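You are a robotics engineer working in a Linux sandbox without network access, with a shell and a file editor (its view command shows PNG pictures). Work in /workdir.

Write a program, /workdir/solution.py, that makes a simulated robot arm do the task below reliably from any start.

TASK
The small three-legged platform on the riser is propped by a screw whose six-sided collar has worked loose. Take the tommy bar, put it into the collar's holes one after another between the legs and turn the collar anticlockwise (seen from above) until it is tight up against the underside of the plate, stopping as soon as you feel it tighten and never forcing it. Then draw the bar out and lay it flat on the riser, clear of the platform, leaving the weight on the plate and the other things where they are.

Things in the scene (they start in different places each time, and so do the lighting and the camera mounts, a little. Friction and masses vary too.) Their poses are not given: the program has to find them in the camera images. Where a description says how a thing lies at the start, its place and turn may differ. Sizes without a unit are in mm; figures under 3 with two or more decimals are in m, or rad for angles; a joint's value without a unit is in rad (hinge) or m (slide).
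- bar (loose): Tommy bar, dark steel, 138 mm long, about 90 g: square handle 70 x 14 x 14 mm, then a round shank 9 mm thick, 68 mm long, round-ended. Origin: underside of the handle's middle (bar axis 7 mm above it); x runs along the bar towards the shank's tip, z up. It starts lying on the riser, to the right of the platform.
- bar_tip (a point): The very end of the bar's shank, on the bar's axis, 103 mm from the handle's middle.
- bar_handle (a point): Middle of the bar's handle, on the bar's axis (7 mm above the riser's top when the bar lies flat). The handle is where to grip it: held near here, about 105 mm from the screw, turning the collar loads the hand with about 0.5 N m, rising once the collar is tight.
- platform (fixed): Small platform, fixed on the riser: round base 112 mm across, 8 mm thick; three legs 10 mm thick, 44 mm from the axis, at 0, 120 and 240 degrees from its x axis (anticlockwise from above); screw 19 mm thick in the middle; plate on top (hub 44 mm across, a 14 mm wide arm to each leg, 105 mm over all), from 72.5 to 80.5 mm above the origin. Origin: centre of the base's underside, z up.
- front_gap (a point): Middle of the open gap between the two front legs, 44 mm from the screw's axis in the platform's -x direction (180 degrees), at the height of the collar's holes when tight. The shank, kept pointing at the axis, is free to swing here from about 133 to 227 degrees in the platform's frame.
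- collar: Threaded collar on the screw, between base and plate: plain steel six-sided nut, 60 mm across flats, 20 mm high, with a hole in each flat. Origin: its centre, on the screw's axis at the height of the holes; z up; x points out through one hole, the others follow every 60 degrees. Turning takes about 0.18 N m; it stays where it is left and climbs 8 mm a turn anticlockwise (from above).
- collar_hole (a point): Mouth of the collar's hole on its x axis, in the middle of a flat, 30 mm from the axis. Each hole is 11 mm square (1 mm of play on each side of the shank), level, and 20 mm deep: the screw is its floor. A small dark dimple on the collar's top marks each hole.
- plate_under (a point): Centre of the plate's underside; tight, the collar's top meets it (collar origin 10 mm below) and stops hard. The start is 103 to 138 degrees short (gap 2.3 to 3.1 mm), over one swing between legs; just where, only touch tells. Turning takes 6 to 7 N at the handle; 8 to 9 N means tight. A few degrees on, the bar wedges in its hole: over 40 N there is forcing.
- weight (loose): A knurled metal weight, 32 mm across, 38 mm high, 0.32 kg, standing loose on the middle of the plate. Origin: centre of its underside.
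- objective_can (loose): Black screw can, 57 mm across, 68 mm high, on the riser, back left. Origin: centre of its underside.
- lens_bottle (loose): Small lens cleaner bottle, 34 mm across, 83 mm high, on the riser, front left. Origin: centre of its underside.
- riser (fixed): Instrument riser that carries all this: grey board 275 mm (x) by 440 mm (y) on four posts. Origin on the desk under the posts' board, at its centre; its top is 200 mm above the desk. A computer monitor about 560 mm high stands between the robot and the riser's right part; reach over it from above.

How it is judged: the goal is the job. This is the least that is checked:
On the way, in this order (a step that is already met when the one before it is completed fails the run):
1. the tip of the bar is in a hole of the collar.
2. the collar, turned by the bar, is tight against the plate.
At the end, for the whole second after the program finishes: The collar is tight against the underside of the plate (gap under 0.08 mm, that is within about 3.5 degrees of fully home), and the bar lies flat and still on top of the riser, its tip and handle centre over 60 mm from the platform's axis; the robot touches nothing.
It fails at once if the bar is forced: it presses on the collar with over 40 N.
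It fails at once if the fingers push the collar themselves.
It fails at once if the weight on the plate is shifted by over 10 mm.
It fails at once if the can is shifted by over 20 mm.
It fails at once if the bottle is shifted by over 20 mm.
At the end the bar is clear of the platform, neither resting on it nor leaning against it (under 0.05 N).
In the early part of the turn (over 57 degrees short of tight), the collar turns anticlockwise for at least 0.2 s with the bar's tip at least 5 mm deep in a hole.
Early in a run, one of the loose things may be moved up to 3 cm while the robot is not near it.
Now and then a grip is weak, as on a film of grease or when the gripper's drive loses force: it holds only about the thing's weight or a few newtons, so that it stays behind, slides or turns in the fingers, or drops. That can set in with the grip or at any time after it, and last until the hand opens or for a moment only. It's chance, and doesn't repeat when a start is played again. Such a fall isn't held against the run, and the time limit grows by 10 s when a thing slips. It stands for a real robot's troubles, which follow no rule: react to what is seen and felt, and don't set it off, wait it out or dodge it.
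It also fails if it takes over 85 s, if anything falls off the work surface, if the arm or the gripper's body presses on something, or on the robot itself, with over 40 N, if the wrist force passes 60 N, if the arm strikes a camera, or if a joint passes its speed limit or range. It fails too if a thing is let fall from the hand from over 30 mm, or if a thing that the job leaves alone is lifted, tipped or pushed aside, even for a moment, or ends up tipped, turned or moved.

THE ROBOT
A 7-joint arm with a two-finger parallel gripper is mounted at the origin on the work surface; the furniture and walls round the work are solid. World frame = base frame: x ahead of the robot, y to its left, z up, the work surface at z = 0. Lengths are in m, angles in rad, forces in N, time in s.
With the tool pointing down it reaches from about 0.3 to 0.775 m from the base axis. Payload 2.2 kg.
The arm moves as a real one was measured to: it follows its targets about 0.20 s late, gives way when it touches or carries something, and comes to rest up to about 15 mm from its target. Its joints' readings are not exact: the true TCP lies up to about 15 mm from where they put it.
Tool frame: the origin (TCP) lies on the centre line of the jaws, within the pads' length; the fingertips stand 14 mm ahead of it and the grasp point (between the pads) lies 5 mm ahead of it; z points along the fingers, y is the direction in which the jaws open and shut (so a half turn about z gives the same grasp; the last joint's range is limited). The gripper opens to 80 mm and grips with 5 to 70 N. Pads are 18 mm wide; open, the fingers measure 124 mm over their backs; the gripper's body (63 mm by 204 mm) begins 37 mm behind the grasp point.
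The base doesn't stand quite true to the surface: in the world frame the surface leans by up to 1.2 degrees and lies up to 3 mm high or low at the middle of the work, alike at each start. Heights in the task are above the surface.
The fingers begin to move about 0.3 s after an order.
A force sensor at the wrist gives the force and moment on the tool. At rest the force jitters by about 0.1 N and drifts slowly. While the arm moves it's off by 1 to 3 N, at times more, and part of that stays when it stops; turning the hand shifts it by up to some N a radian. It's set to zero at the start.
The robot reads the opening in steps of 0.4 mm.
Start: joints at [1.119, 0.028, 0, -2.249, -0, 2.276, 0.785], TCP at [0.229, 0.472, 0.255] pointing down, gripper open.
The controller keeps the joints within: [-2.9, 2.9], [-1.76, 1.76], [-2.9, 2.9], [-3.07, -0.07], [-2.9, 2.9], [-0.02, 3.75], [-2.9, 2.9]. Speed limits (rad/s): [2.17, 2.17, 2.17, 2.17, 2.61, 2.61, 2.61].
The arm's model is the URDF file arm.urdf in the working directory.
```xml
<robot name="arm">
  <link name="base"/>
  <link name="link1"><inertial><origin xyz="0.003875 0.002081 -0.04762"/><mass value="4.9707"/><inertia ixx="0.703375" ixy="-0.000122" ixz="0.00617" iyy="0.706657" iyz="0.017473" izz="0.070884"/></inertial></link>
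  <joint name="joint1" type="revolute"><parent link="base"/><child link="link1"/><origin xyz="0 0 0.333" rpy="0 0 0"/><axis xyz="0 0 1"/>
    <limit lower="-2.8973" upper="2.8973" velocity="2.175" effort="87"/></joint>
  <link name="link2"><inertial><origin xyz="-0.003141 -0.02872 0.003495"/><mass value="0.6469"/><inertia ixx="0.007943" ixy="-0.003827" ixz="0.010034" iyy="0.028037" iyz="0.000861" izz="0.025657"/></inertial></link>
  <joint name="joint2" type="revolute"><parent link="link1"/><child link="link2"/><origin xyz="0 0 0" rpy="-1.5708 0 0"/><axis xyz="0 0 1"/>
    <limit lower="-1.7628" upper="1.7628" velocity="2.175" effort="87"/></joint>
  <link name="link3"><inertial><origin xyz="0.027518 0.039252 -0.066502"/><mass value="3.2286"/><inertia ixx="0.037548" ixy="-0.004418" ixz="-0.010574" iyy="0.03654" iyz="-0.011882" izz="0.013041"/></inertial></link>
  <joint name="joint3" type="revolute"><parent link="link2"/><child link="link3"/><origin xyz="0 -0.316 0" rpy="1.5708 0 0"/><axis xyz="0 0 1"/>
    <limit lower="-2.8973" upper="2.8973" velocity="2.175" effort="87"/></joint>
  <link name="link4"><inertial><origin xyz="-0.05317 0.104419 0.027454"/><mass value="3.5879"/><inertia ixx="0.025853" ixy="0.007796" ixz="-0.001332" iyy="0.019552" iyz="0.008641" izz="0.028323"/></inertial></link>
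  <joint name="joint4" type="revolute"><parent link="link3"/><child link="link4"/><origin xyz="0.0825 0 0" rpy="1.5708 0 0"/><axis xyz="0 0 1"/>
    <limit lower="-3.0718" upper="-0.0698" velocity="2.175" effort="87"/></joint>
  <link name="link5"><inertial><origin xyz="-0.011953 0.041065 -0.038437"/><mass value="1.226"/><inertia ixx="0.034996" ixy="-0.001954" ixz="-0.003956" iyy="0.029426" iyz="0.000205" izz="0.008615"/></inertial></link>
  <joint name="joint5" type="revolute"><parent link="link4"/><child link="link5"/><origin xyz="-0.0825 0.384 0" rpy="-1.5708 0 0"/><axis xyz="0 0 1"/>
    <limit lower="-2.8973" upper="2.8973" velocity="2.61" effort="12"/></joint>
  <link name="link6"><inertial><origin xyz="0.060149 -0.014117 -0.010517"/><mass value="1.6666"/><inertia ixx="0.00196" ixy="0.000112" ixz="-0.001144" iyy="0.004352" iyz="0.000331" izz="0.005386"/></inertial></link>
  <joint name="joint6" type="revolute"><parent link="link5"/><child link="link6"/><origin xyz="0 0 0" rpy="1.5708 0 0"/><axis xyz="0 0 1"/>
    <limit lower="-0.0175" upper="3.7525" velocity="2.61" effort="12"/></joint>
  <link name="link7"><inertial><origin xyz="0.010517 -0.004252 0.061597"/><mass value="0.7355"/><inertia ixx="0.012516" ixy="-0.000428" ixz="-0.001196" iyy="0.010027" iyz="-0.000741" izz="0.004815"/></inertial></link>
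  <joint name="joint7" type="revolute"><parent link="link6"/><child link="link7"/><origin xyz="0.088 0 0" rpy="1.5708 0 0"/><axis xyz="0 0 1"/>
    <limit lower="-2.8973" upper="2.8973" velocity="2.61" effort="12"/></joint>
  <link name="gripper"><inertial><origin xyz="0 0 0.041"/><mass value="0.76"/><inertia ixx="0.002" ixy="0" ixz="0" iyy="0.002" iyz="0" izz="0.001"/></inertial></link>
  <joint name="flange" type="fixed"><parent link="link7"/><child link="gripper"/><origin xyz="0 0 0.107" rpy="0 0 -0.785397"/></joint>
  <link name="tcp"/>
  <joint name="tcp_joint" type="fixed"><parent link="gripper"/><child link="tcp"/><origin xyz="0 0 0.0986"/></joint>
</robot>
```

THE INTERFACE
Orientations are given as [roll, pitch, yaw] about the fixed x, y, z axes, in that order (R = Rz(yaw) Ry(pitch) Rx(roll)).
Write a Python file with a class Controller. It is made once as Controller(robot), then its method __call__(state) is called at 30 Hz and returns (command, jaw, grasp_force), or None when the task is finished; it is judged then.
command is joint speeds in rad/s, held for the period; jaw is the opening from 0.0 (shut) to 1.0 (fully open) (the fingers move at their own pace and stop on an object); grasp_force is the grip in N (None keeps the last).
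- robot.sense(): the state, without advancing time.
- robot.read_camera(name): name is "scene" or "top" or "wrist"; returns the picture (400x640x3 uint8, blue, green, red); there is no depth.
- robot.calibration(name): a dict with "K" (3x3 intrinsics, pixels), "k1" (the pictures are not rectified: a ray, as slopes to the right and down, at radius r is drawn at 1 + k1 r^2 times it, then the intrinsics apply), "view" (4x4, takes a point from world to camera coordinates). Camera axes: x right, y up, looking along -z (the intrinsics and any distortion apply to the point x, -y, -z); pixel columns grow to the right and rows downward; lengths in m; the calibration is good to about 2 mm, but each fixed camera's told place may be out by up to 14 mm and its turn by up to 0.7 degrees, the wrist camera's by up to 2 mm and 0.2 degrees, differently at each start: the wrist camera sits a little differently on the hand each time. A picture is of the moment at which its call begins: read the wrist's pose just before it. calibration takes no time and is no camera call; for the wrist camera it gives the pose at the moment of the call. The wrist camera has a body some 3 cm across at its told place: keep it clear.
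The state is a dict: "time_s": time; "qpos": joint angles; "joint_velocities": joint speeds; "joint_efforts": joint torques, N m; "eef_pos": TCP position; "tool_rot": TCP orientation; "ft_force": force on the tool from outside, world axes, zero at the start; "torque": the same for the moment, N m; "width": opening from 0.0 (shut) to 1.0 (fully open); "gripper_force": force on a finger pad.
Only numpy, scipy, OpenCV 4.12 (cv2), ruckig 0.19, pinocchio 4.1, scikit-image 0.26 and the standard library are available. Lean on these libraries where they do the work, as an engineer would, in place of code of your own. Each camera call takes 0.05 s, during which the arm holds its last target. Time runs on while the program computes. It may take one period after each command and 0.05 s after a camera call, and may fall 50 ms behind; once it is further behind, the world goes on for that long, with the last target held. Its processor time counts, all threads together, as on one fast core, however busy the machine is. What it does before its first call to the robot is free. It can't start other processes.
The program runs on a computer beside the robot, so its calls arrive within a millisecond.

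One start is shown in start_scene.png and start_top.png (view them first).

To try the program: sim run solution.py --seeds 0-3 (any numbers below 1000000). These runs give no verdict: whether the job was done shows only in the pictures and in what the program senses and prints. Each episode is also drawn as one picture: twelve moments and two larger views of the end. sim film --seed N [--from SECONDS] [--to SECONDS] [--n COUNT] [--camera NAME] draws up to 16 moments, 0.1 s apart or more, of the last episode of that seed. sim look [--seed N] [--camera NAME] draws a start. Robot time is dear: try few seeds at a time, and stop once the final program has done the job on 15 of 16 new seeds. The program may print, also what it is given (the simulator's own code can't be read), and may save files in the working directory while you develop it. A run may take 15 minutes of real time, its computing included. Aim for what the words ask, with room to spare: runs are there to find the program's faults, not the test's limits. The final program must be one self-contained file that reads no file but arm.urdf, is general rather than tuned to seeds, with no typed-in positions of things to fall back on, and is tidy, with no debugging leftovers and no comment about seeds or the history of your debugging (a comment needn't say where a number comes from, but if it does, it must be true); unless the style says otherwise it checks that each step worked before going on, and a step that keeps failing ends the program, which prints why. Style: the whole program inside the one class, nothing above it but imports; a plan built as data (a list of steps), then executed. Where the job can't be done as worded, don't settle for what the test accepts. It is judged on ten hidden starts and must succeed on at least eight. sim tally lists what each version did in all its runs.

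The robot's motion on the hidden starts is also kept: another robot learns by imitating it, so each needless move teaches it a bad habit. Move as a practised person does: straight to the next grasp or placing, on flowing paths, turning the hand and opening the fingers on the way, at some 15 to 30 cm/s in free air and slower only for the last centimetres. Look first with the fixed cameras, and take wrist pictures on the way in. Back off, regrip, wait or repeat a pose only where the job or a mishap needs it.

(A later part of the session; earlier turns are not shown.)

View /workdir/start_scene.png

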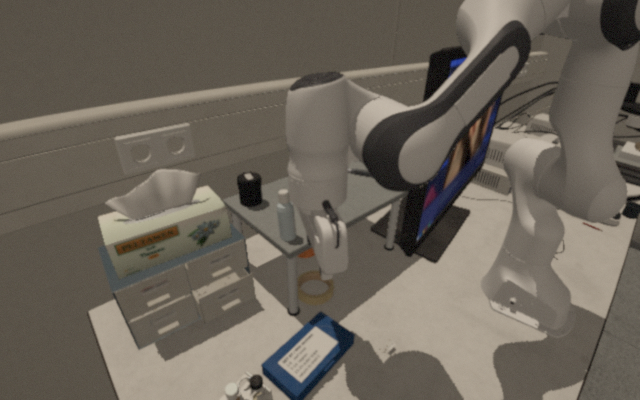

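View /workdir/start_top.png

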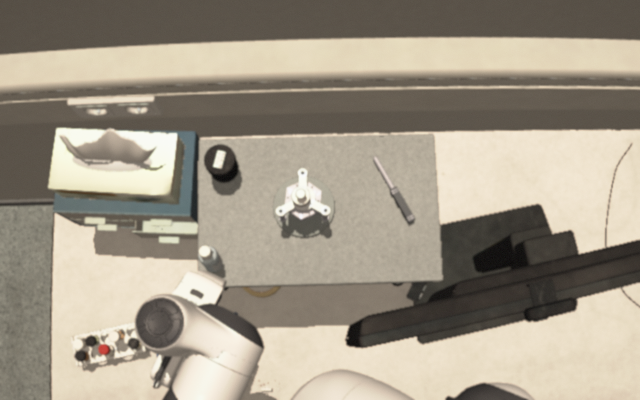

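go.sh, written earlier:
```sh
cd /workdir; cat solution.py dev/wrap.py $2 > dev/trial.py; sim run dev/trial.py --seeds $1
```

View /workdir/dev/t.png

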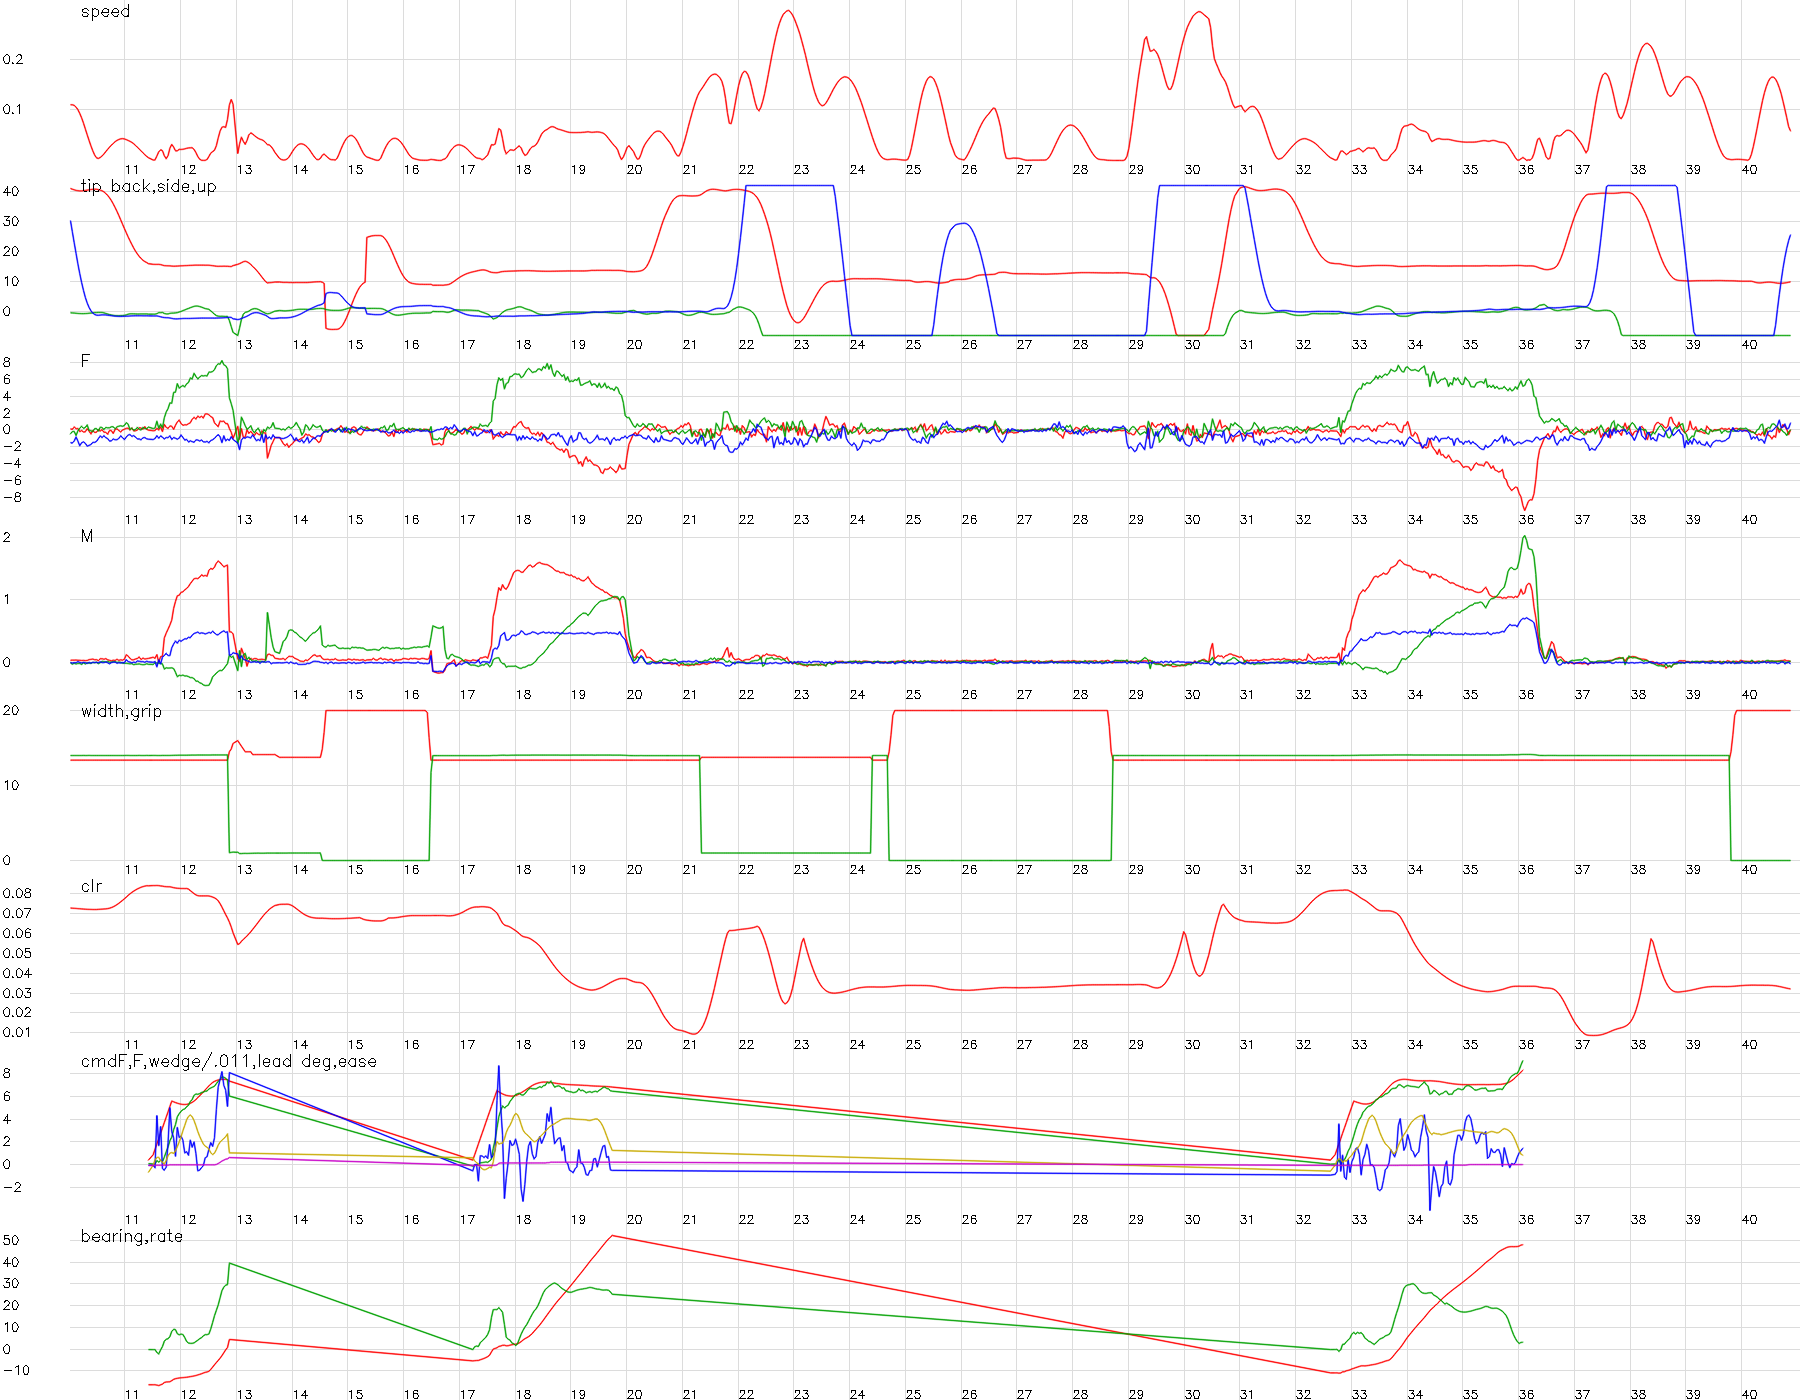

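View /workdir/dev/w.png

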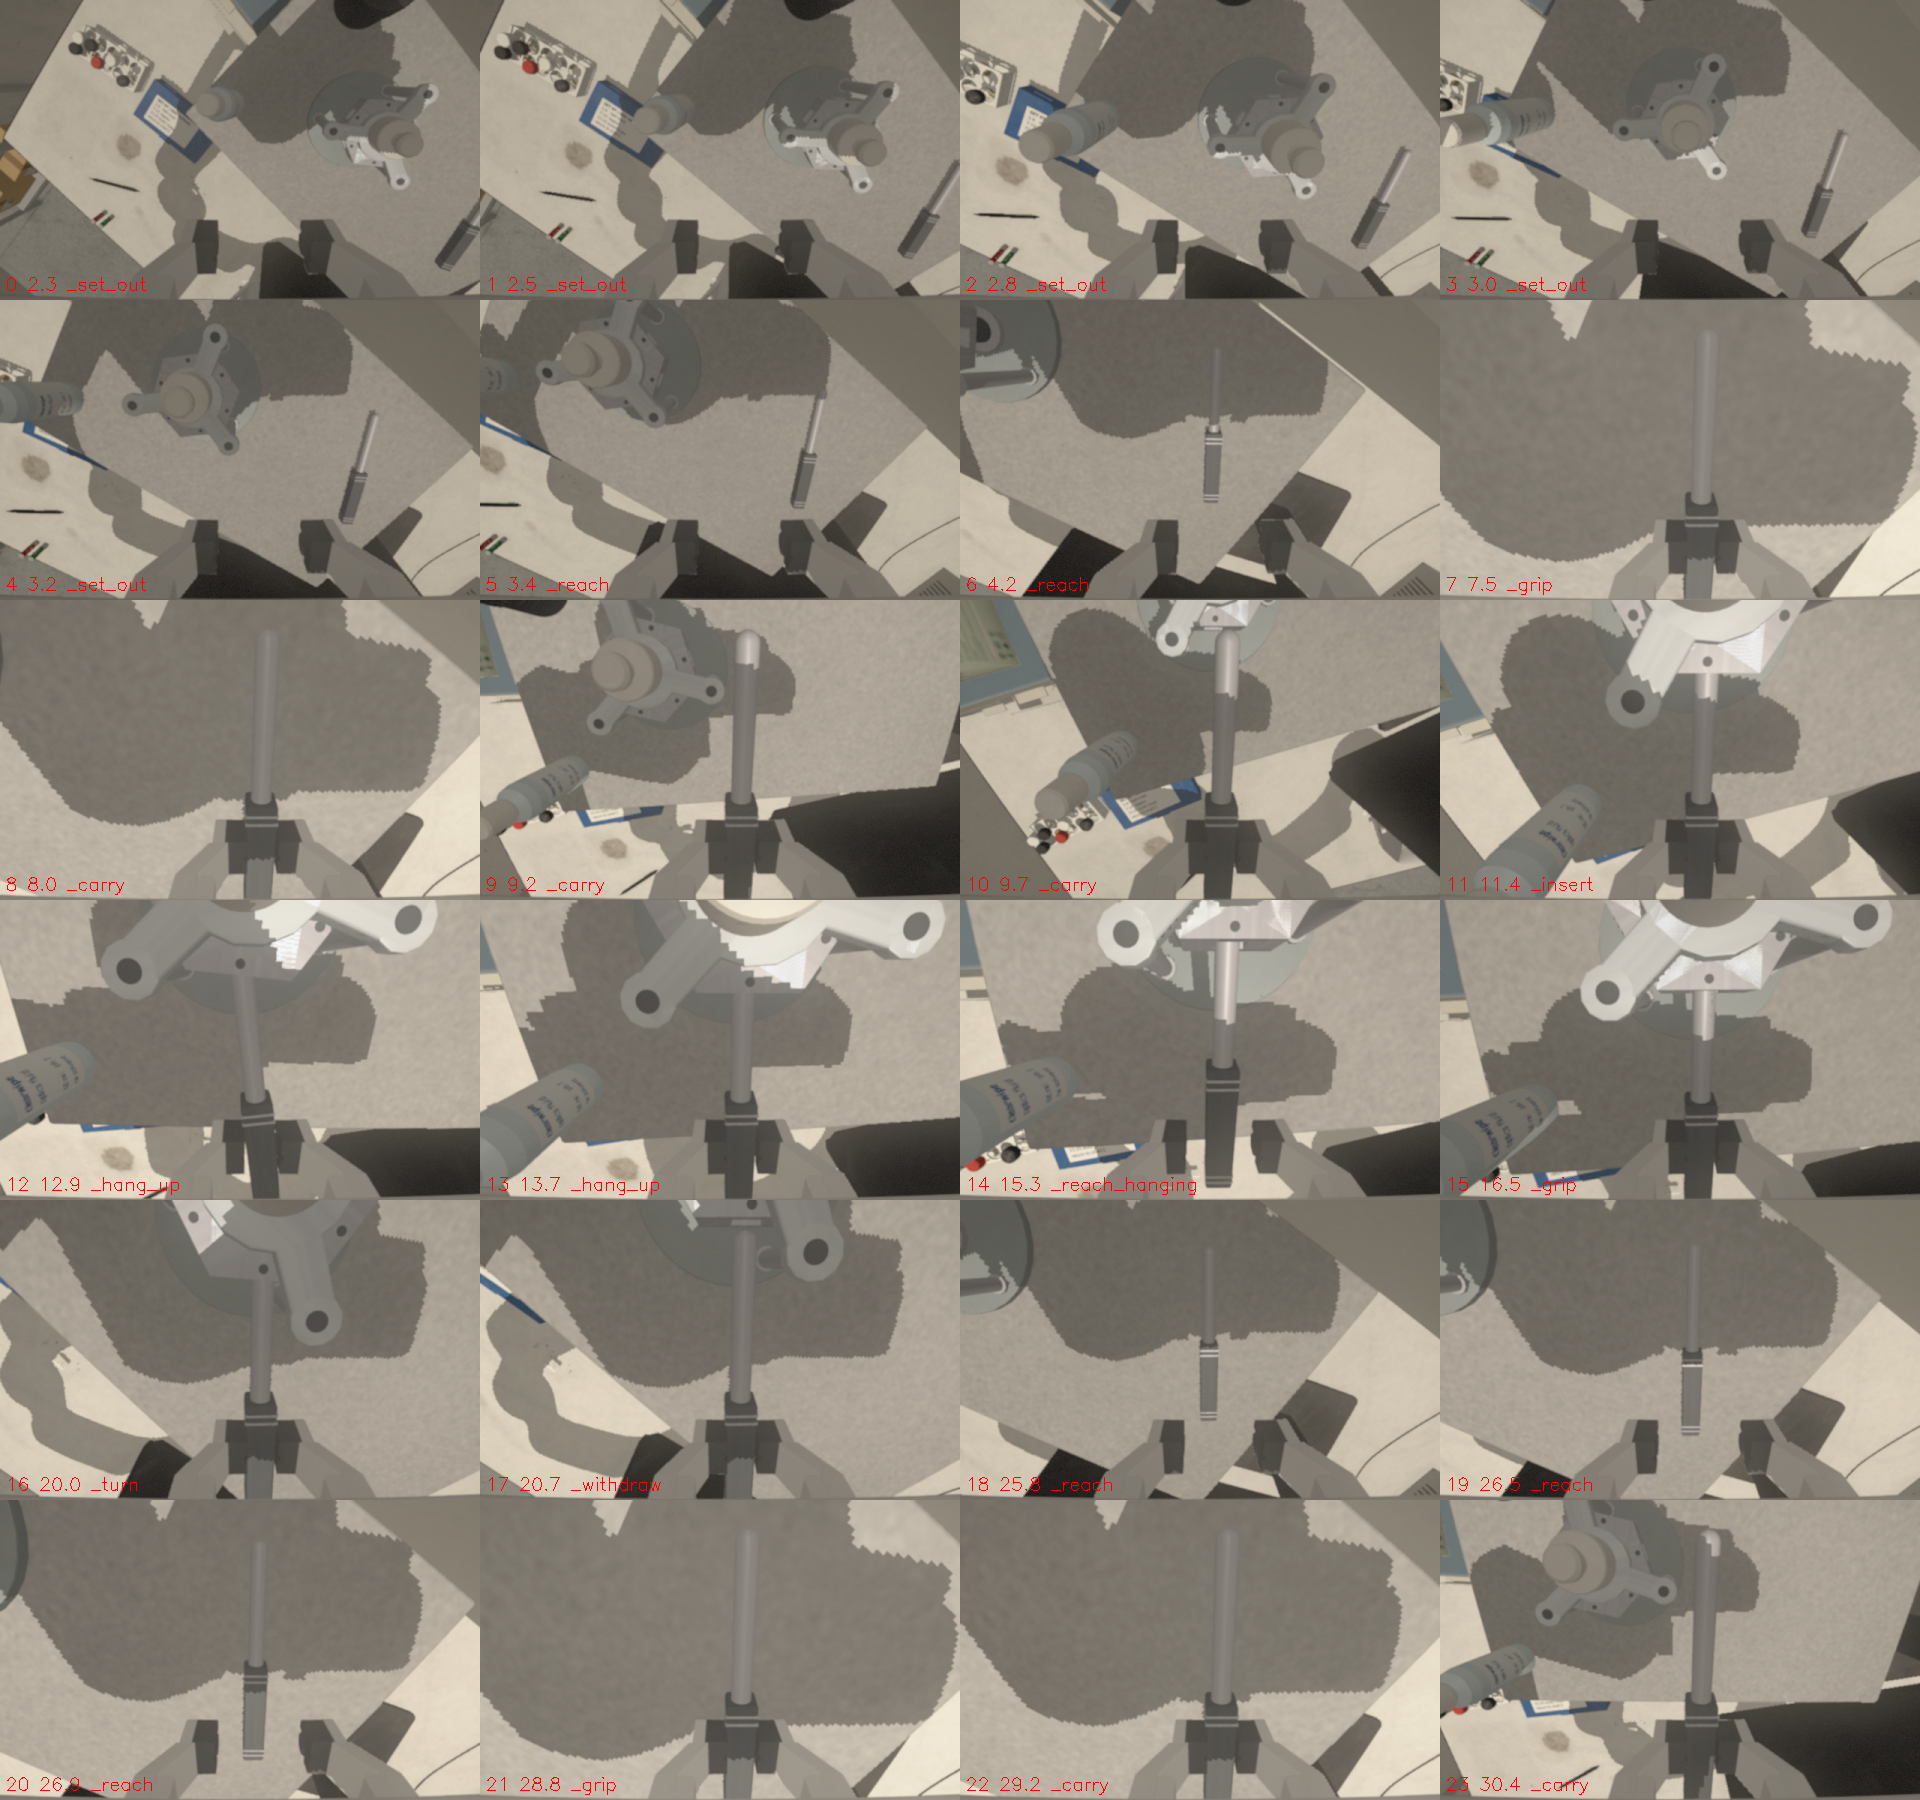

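```bash
cd /workdir && cp solution.py dev/v5.py && cat > dev/e5.py <<'E'
from dev.ed import Ed
e=Ed()
e.between("        ridge = image - np.maximum","        score = cv2.blur(np.minimum(pair",'''        sides = np.array([np.roll(image, 8, 1), np.roll(image, -8, 1)])
        ridge, bump = image - sides.max(axis=0), image - sides.mean(axis=0)
        # One stripe must outshine both its sides; the other may lie beside a shadow's edge.
        pair = np.maximum(*(np.minimum(np.roll(ridge, n, 1), np.roll(bump, -n, 1)) for n in (8, -8)))
        pair = np.clip(pair, 0, None) * (seen > 0)
''')
e.save()
E
python -m dev.e5; cat > dev/a26.py <<'E'
from dev.show import *
import importlib
np.set_printoptions(precision=2,suppress=True,linewidth=250)
def cls(f):
    g={};exec(open(f).read().replace("        if score[row, col] < 0.05:","        self.sc=score[row,col]\n        if score[row, col] < 0.05:"),g);return g['Controller'](None)
CS=[cls(f) for f in ('dev/v5.py','solution.py')]
for n in map(int,sys.argv[1:]):
    log,pics,wm=load(n);W=[p for p in pics if p['name']=='wrist']
    for c in CS:
        c.wrist_mount=pin.SE3(wm[0] if isinstance(wm,tuple) else wm);out=[];sc=[];neg=[]
        hold=[p for p in W if p['step']=='_insert'][0];fr=(pin.exp6(hold['cal'][9:15])*c.wrist_mount).inverse()*c._held(hold['goal']['hold'])
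        for p in W[:24]:
            v=c.View(cv2.cvtColor(p['im'],6).astype(np.float32),p['c']['K'],p['c']['k1'],pin.SE3.Identity());r=c._find_stripes(v,fr,1,.03,.002)
            if p['step'] in('_carry','_insert','_turn','_withdraw'): out.append(np.nan if r is None else r[0]*1e3);sc.append(c.sc)
            elif p['step']=='_set_out': neg.append(c.sc)
        print(n,np.array(out),'min %.3f'%min(sc),'neg %.3f'%max(neg))
log,pics,wm=load(8);W=[p for p in pics if p['name']=='wrist']
for c in CS:
    c.wrist_mount=pin.SE3(wm[0]);c.top_axis=wm[1]
    for i in (18,19,20):
        p=W[i];c.cal=p['cal'];c.state=p['st'];c.bar=p['bar'];print(i,c._see_bar(c.View(cv2.cvtColor(p['im'],6).astype(np.float32),p['c']['K'],p['c']['k1'],c._wrist_from_work(c.cal))),c.bar[0]*1e3,round(c.sc,3))
E
python -m dev.a26 1 2 3 4 5 6 8
```

```text
1 [ 0.01  0.01  0.01  0.02 -0.03 -0.    0.03 -0.01 -0.    0.03  0.04  0.02] min 0.150 neg 0.010
1 [ 0.02  0.02  0.02  0.03 -0.02  0.01  0.03 -0.01  0.01  0.03  0.05  0.02] min 0.150 neg 0.030
2 [ 0.01 -0.   -0.    0.01 -0.09 -0.02  0.01 -0.06 -0.03] min 0.122 neg 0.021
2 [ 0.01  0.02 -0.01  0.01 -0.09 -0.02  0.01 -0.08 -0.03] min 0.149 neg 0.051
3 [ 0.01  0.01  0.02  0.01 -0.15 -0.    0.01 -0.15 -0.    0.01 -0.16  0.  ] min 0.150 neg 0.006
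3 [ 0.   -0.    0.02  0.   -0.15 -0.01  0.01 -0.16 -0.01  0.01 -0.15 -0.  ] min 0.150 neg 0.014
4 [ 0.01  0.    0.01 -0.07  0.02  0.02 -0.09 -0.04  0.02 -0.08  0.    0.01] min 0.150 neg 0.009
4 [-0.   -0.01  0.   -0.08  0.01  0.   -0.09 -0.05  0.   -0.08 -0.    0.01] min 0.150 neg 0.059
5 [ 0.03  0.02  0.04  0.02 -0.15 -0.01  0.04 -0.12 -0.01  0.04 -0.33  0.  ] min 0.147 neg 0.008
5 [ 0.03  0.02  0.05  0.02 -0.15 -0.    0.04 -0.12 -0.01  0.04 -0.29 -0.  ] min 0.149 neg 0.030
6 [-0.   -0.   -0.03 -0.04 -0.09 -0.03 -0.04 -0.05 -0.03 -0.04 -0.05 -0.04] min 0.150 neg 0.014
6 [-0.   -0.   -0.02 -0.06 -0.1  -0.03 -0.04 -0.05 -0.03 -0.05 -0.06 -0.05] min 0.150 neg 0.022
8 [0.   0.   0.01 0.01 0.56 0.58 0.03 0.03] min 0.149 neg 0.017
8 [ 0.   -0.    0.01  0.01  0.56  0.57  0.02  0.03] min 0.150 neg 0.040
18 True [  -4.   -213.28    6.47] 0.15
19 False [  -4.   -213.28    6.47] 0.003
20 True [  -4.1  -213.18    6.52] 0.15
18 True [  -4.   -213.28    6.48] 0.15
19 False [  -4.   -213.28    6.47] 0.005
20 True [  -4.11 -213.1     6.55] 0.15
```

```bash
cd /workdir && cat > dev/a27.py <<'E'
from dev.a11 import *
np.set_printoptions(precision=2,suppress=True,linewidth=250)
c,W,log=mk(8);p=W[19];v=p['v'];m,h=p['bar']
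f=c._find_bar(v,c.axis+m,.045,h+np.radians(np.arange(-28,29,4)));print((f[0]-c.axis-m)*1e3,np.degrees(f[1]-h))
fr=c._tip_frame(c.axis+m,h);print([c._find_stripes(v,fr,e,.014,.008) for e in(1,-1)])
g=c._plan_view(v,c.axis+m+[0,0,.007]+.03*c._ahead(h),(.1,.025),.00015,h)[0];cv2.imwrite('dev/t.png',np.uint8(np.clip((g-3.4)*130,0,255)))
E
python -m dev.a27
```

```text
[-60.69   5.72   0.  ] -176.0
[array([0., 0., 0.]), array([-0.,  0.,  0.])]
```

```bash
cd /workdir && cp dev/v5.py solution.py && cat > dev/e6.py <<'E'
from dev.ed import Ed
e=Ed()
e.between("    def _see_bar(self","    def _reach(self",'''    def _bar_by_stripes(self, view, middle, heading, reach):
        """The pose of a bar that lies flat within reach of this one, from the stripes on its handle, or None."""
        camera = view.from_work.inverse().translation
        for reach in (reach, 0.004):
            frame = self._tip_frame(middle, heading)
            shifts = [self._find_stripes(view, frame, end, reach, 0.8 * reach) for end in (1, -1)]
            if any(shift is None for shift in shifts):
                return None
            front, rear = (middle + frame.rotation @ (shift + [end * self.HANDLE_TO_STRIPES, 0, self.BAR_HALF])
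                           for shift, end in zip(shifts, (1, -1)))
            scale = 2 * self.HANDLE_TO_STRIPES / max(np.linalg.norm(front - rear), 0.01)
            middle = camera + scale * ((front + rear) / 2 - camera) - [0, 0, self.BAR_HALF]
            heading = np.angle((front - rear) @ [1, 1j, 0])
            if abs(middle[2] - self.axis[2] - self.BAR_HALF) > 0.012:
                return None
        return middle - self.axis, heading

    def _see_bar(self, view, near=None):
        """Looks for the lying bar at a pose, or its last, and then round about; tells whether it is found."""
        middle, heading = near or self.bar
        middle = self._raised(self.axis + middle, self.BAR_HALF)
        pose = self._bar_by_stripes(view, middle, heading, 0.014)
        if pose is None:
            found = self._find_bar(view, middle, 0.045, heading + np.radians(np.arange(-28, 29, 4)))
            if found is not None:
                pose = self._bar_by_stripes(view, found[0], heading + self._wrap(found[1] - heading, np.pi), 0.014)
        pose = pose or self._bar_by_stripes(view, middle, heading, 0.032)
        self.bar = pose or self.bar
        return pose is not None

''')
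e.save()
E
python -m dev.e6; cat > dev/hB.py <<'E'
# a drop early in the carry, a missed insertion, and a bar that stays behind in the hole
def hook(s,st):
    if getattr(s,'loose_until',0)>st['time_s']-.55: st['width']=s.w0;st['gripper_force']=70.
def hook2(s,st,c):
    t=st['time_s'];d=t-s.t0
    if not hasattr(s,'ev'): s.ev=[('_carry',.05),('_carry',2.),('_withdraw',0),('_withdraw',99)][:];s.ev=[('_carry',.0),('_insert',-1),('_turn',-1),('_withdraw',-1)];s.drop=False
    if s.ev and s.step==s.ev[0][0] and d>s.ev[0][1]:
        k=s.ev.pop(0)[0];print('   >>>',k,round(t,1))
        if k=='_carry': s.drop=t
        if k=='_insert': s._move(.25,aim=s.goal['aim']+[0,0,.0065])
        if k=='_withdraw': s.loose_until=t+.3;s.w0=st['width']
    if s.drop and t<s.drop+.25: return c[0],.25,c[2]
    if getattr(s,'loose_until',0)>t: return c[0],.2,c[2]
    return c
E
sh dev/go.sh 19 dev/hB.py && python -m dev.show 9 5 60
```

```text
seed 19: stopped at 0.00 s: the program stopped with an error, or used up its computing time (0.0 s)
  peaks (forces smoothed over 0.04 s; joint_speed as a share of its limit): {'wrist_N': 0.0, 'joint_speed': 0.0}
  printed:
    Traceback (most recent call last):
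      File "/workdir/dev/trial.py", line 1166, in __call__
        if 'hook' in globals(): hook(s,st)
                                ~~~~^^^^^^
      File "/workdir/dev/trial.py", line 1185, in hook
        if getattr(s,'loose_until',0)>st['time_s']-.55: st['width']=s.w0;st['gripper_force']=70.
                                                                    ^^^^
    AttributeError: 'Controller' object has no attribute 'w0'. Did you mean: 't0'?
1 run
Traceback (most recent call last):
  File "/workdir/dev/show.py", line 5, in <module>
    log,pics,_=load(sys.argv[1])
               ~~~~^^^^^^^^^^^^^
  File "/workdir/dev/show.py", line 3, in load
    def load(n): return pickle.load(open('dev/runs/%03d.pkl'%int(n),'rb'))
                                    ~~~~^^^^^^^^^^^^^^^^^^^^^^^^^^^^^^^^^
FileNotFoundError: [Errno 2] No such file or directory: 'dev/runs/009.pkl'
```

```bash
cd /workdir && sed -i "s/'loose_until',0)/'loose_until',-9)/g" dev/hB.py; wc -l solution.py; sh dev/go.sh 19 dev/hB.py && python -m dev.show 9 5 60
```

```text
1134 solution.py
seed 19: ran (34.62 s, 0.05 s of it while the program computed)
  peaks (forces smoothed over 0.04 s; joint_speed as a share of its limit): {'wrist_N': 12.38, 'joint_speed': 0.8}
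  printed:
       see_bar 3.5 True [  38.2 -197.2    7.8] 33.3 room 123
       see_bar 4.2 True [  38.3 -197.4    7.1] 32.0 room 125
       >>> _carry 5.5
    carry: the fingers have lost their hold on the handle; recovering.
       see_bar 8.6 True [  30.1 -176.9    7.4] 29.6 room 106
       see_bar 9.3 True [  30.  -176.5    7.3] 29.2 room 106
       >>> _insert 13.1
       >>> _turn 14.2
       >>> _withdraw 16.1
    withdraw: the bar has moved in the fingers; recovering.
       hanging [ 8.8 15.8 -0.8]
    grip: the fingers do not grip the handle firmly; recovering.
       hanging [ 9.  15.8 -0.7]
    grip: the fingers do not grip the handle firmly; recovering.
       hanging [ 9.  15.8 -0.7]
    grip: the fingers do not grip the handle firmly; recovering.
       hanging [ 9.  15.8 -0.7]
    grip: the fingers do not grip the handle firmly; recovering.
       hanging [ 9.1 15.8 -0.7]
    grip: the fingers do not grip the handle firmly; giving up.
    0.0_survey(0) 0.1_set_out(0) 3.4_reach(0) 5.2_grip(0) 5.4_carry(0) 5.8_lay_down(0) 8.6_reach(0) 9.8_grip(0) 10.5_carry(0) 13.1_insert(0) 14.2_turn(-0) 16.1_withdraw(22) 16.8_hang_up(21) 16.9_let_go(21) 17.5_reach_hanging(21) 18.9_grip(21) 20.2_let_go(21) 20.8_reach_hanging(21) 22.2_grip(21) 23.5_let_go(21) 24.1_reach_hanging(21) 25.4_grip(21) 26.8_let_go(21) 27.4_reach_hanging(21) 28.7_grip(21) 30.1_let_go(21) 30.6_reach_hanging(21) 32.0_grip(21) 33.3_grip(21)
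    shifts 11.0:0.01,0.01 11.9:-0.00,0.14 12.5:-0.01,0.13 14.2:0.20,0.17 16.1:0.15,0.20 16.7:None 16.8:None 16.9:None
    collar 2.6:0[9.9,9.9,9.7] 2.8:10[] 3.0:10[] 3.2:10[] 11.0:10[] 11.9:10[] 12.5:10[0.1] 14.2:*10[-0.2] 16.1:*-29[-0.1,0.0,-0.1] 16.7:*-29[-0.4] 16.8:*-29[] 16.9:*-29[]
    hold [87.8 -0.3 10.6  0.1  0. ] cal [  0.3   0.7  -0.2   0.3  -0.8   1.    0.1  -0.3  -0.2  -0.2  -0.2  -0.9  -0.1  -1.    0.1  -9.9 -16.1   0.7 -11.3   6.1] [455.5 346.2 200.7]
    innov 2.4:3/105.6 2.6:3/1.7 2.8:3/4.4 3.0:3/6.1 3.2:3/1.4 11.9:2/2.7 12.5:1/1.5 14.2:1/2.4 16.1:1/2.2 16.7:1/1.2 16.8:1/0.8 16.9:1/0.7
    swing [  0.  -29.2  34.8] loose {'can': array([82., 78.]), 'bottle': array([-109.,  111.])} monitor [219.7 186.6] [  9.2 -99.6]
    saved 9
seed 19 drawn, picture: /workdir/pics/film_13_19.png
1 run
```

View /workdir/dev/w.png

View /workdir/dev/t.png

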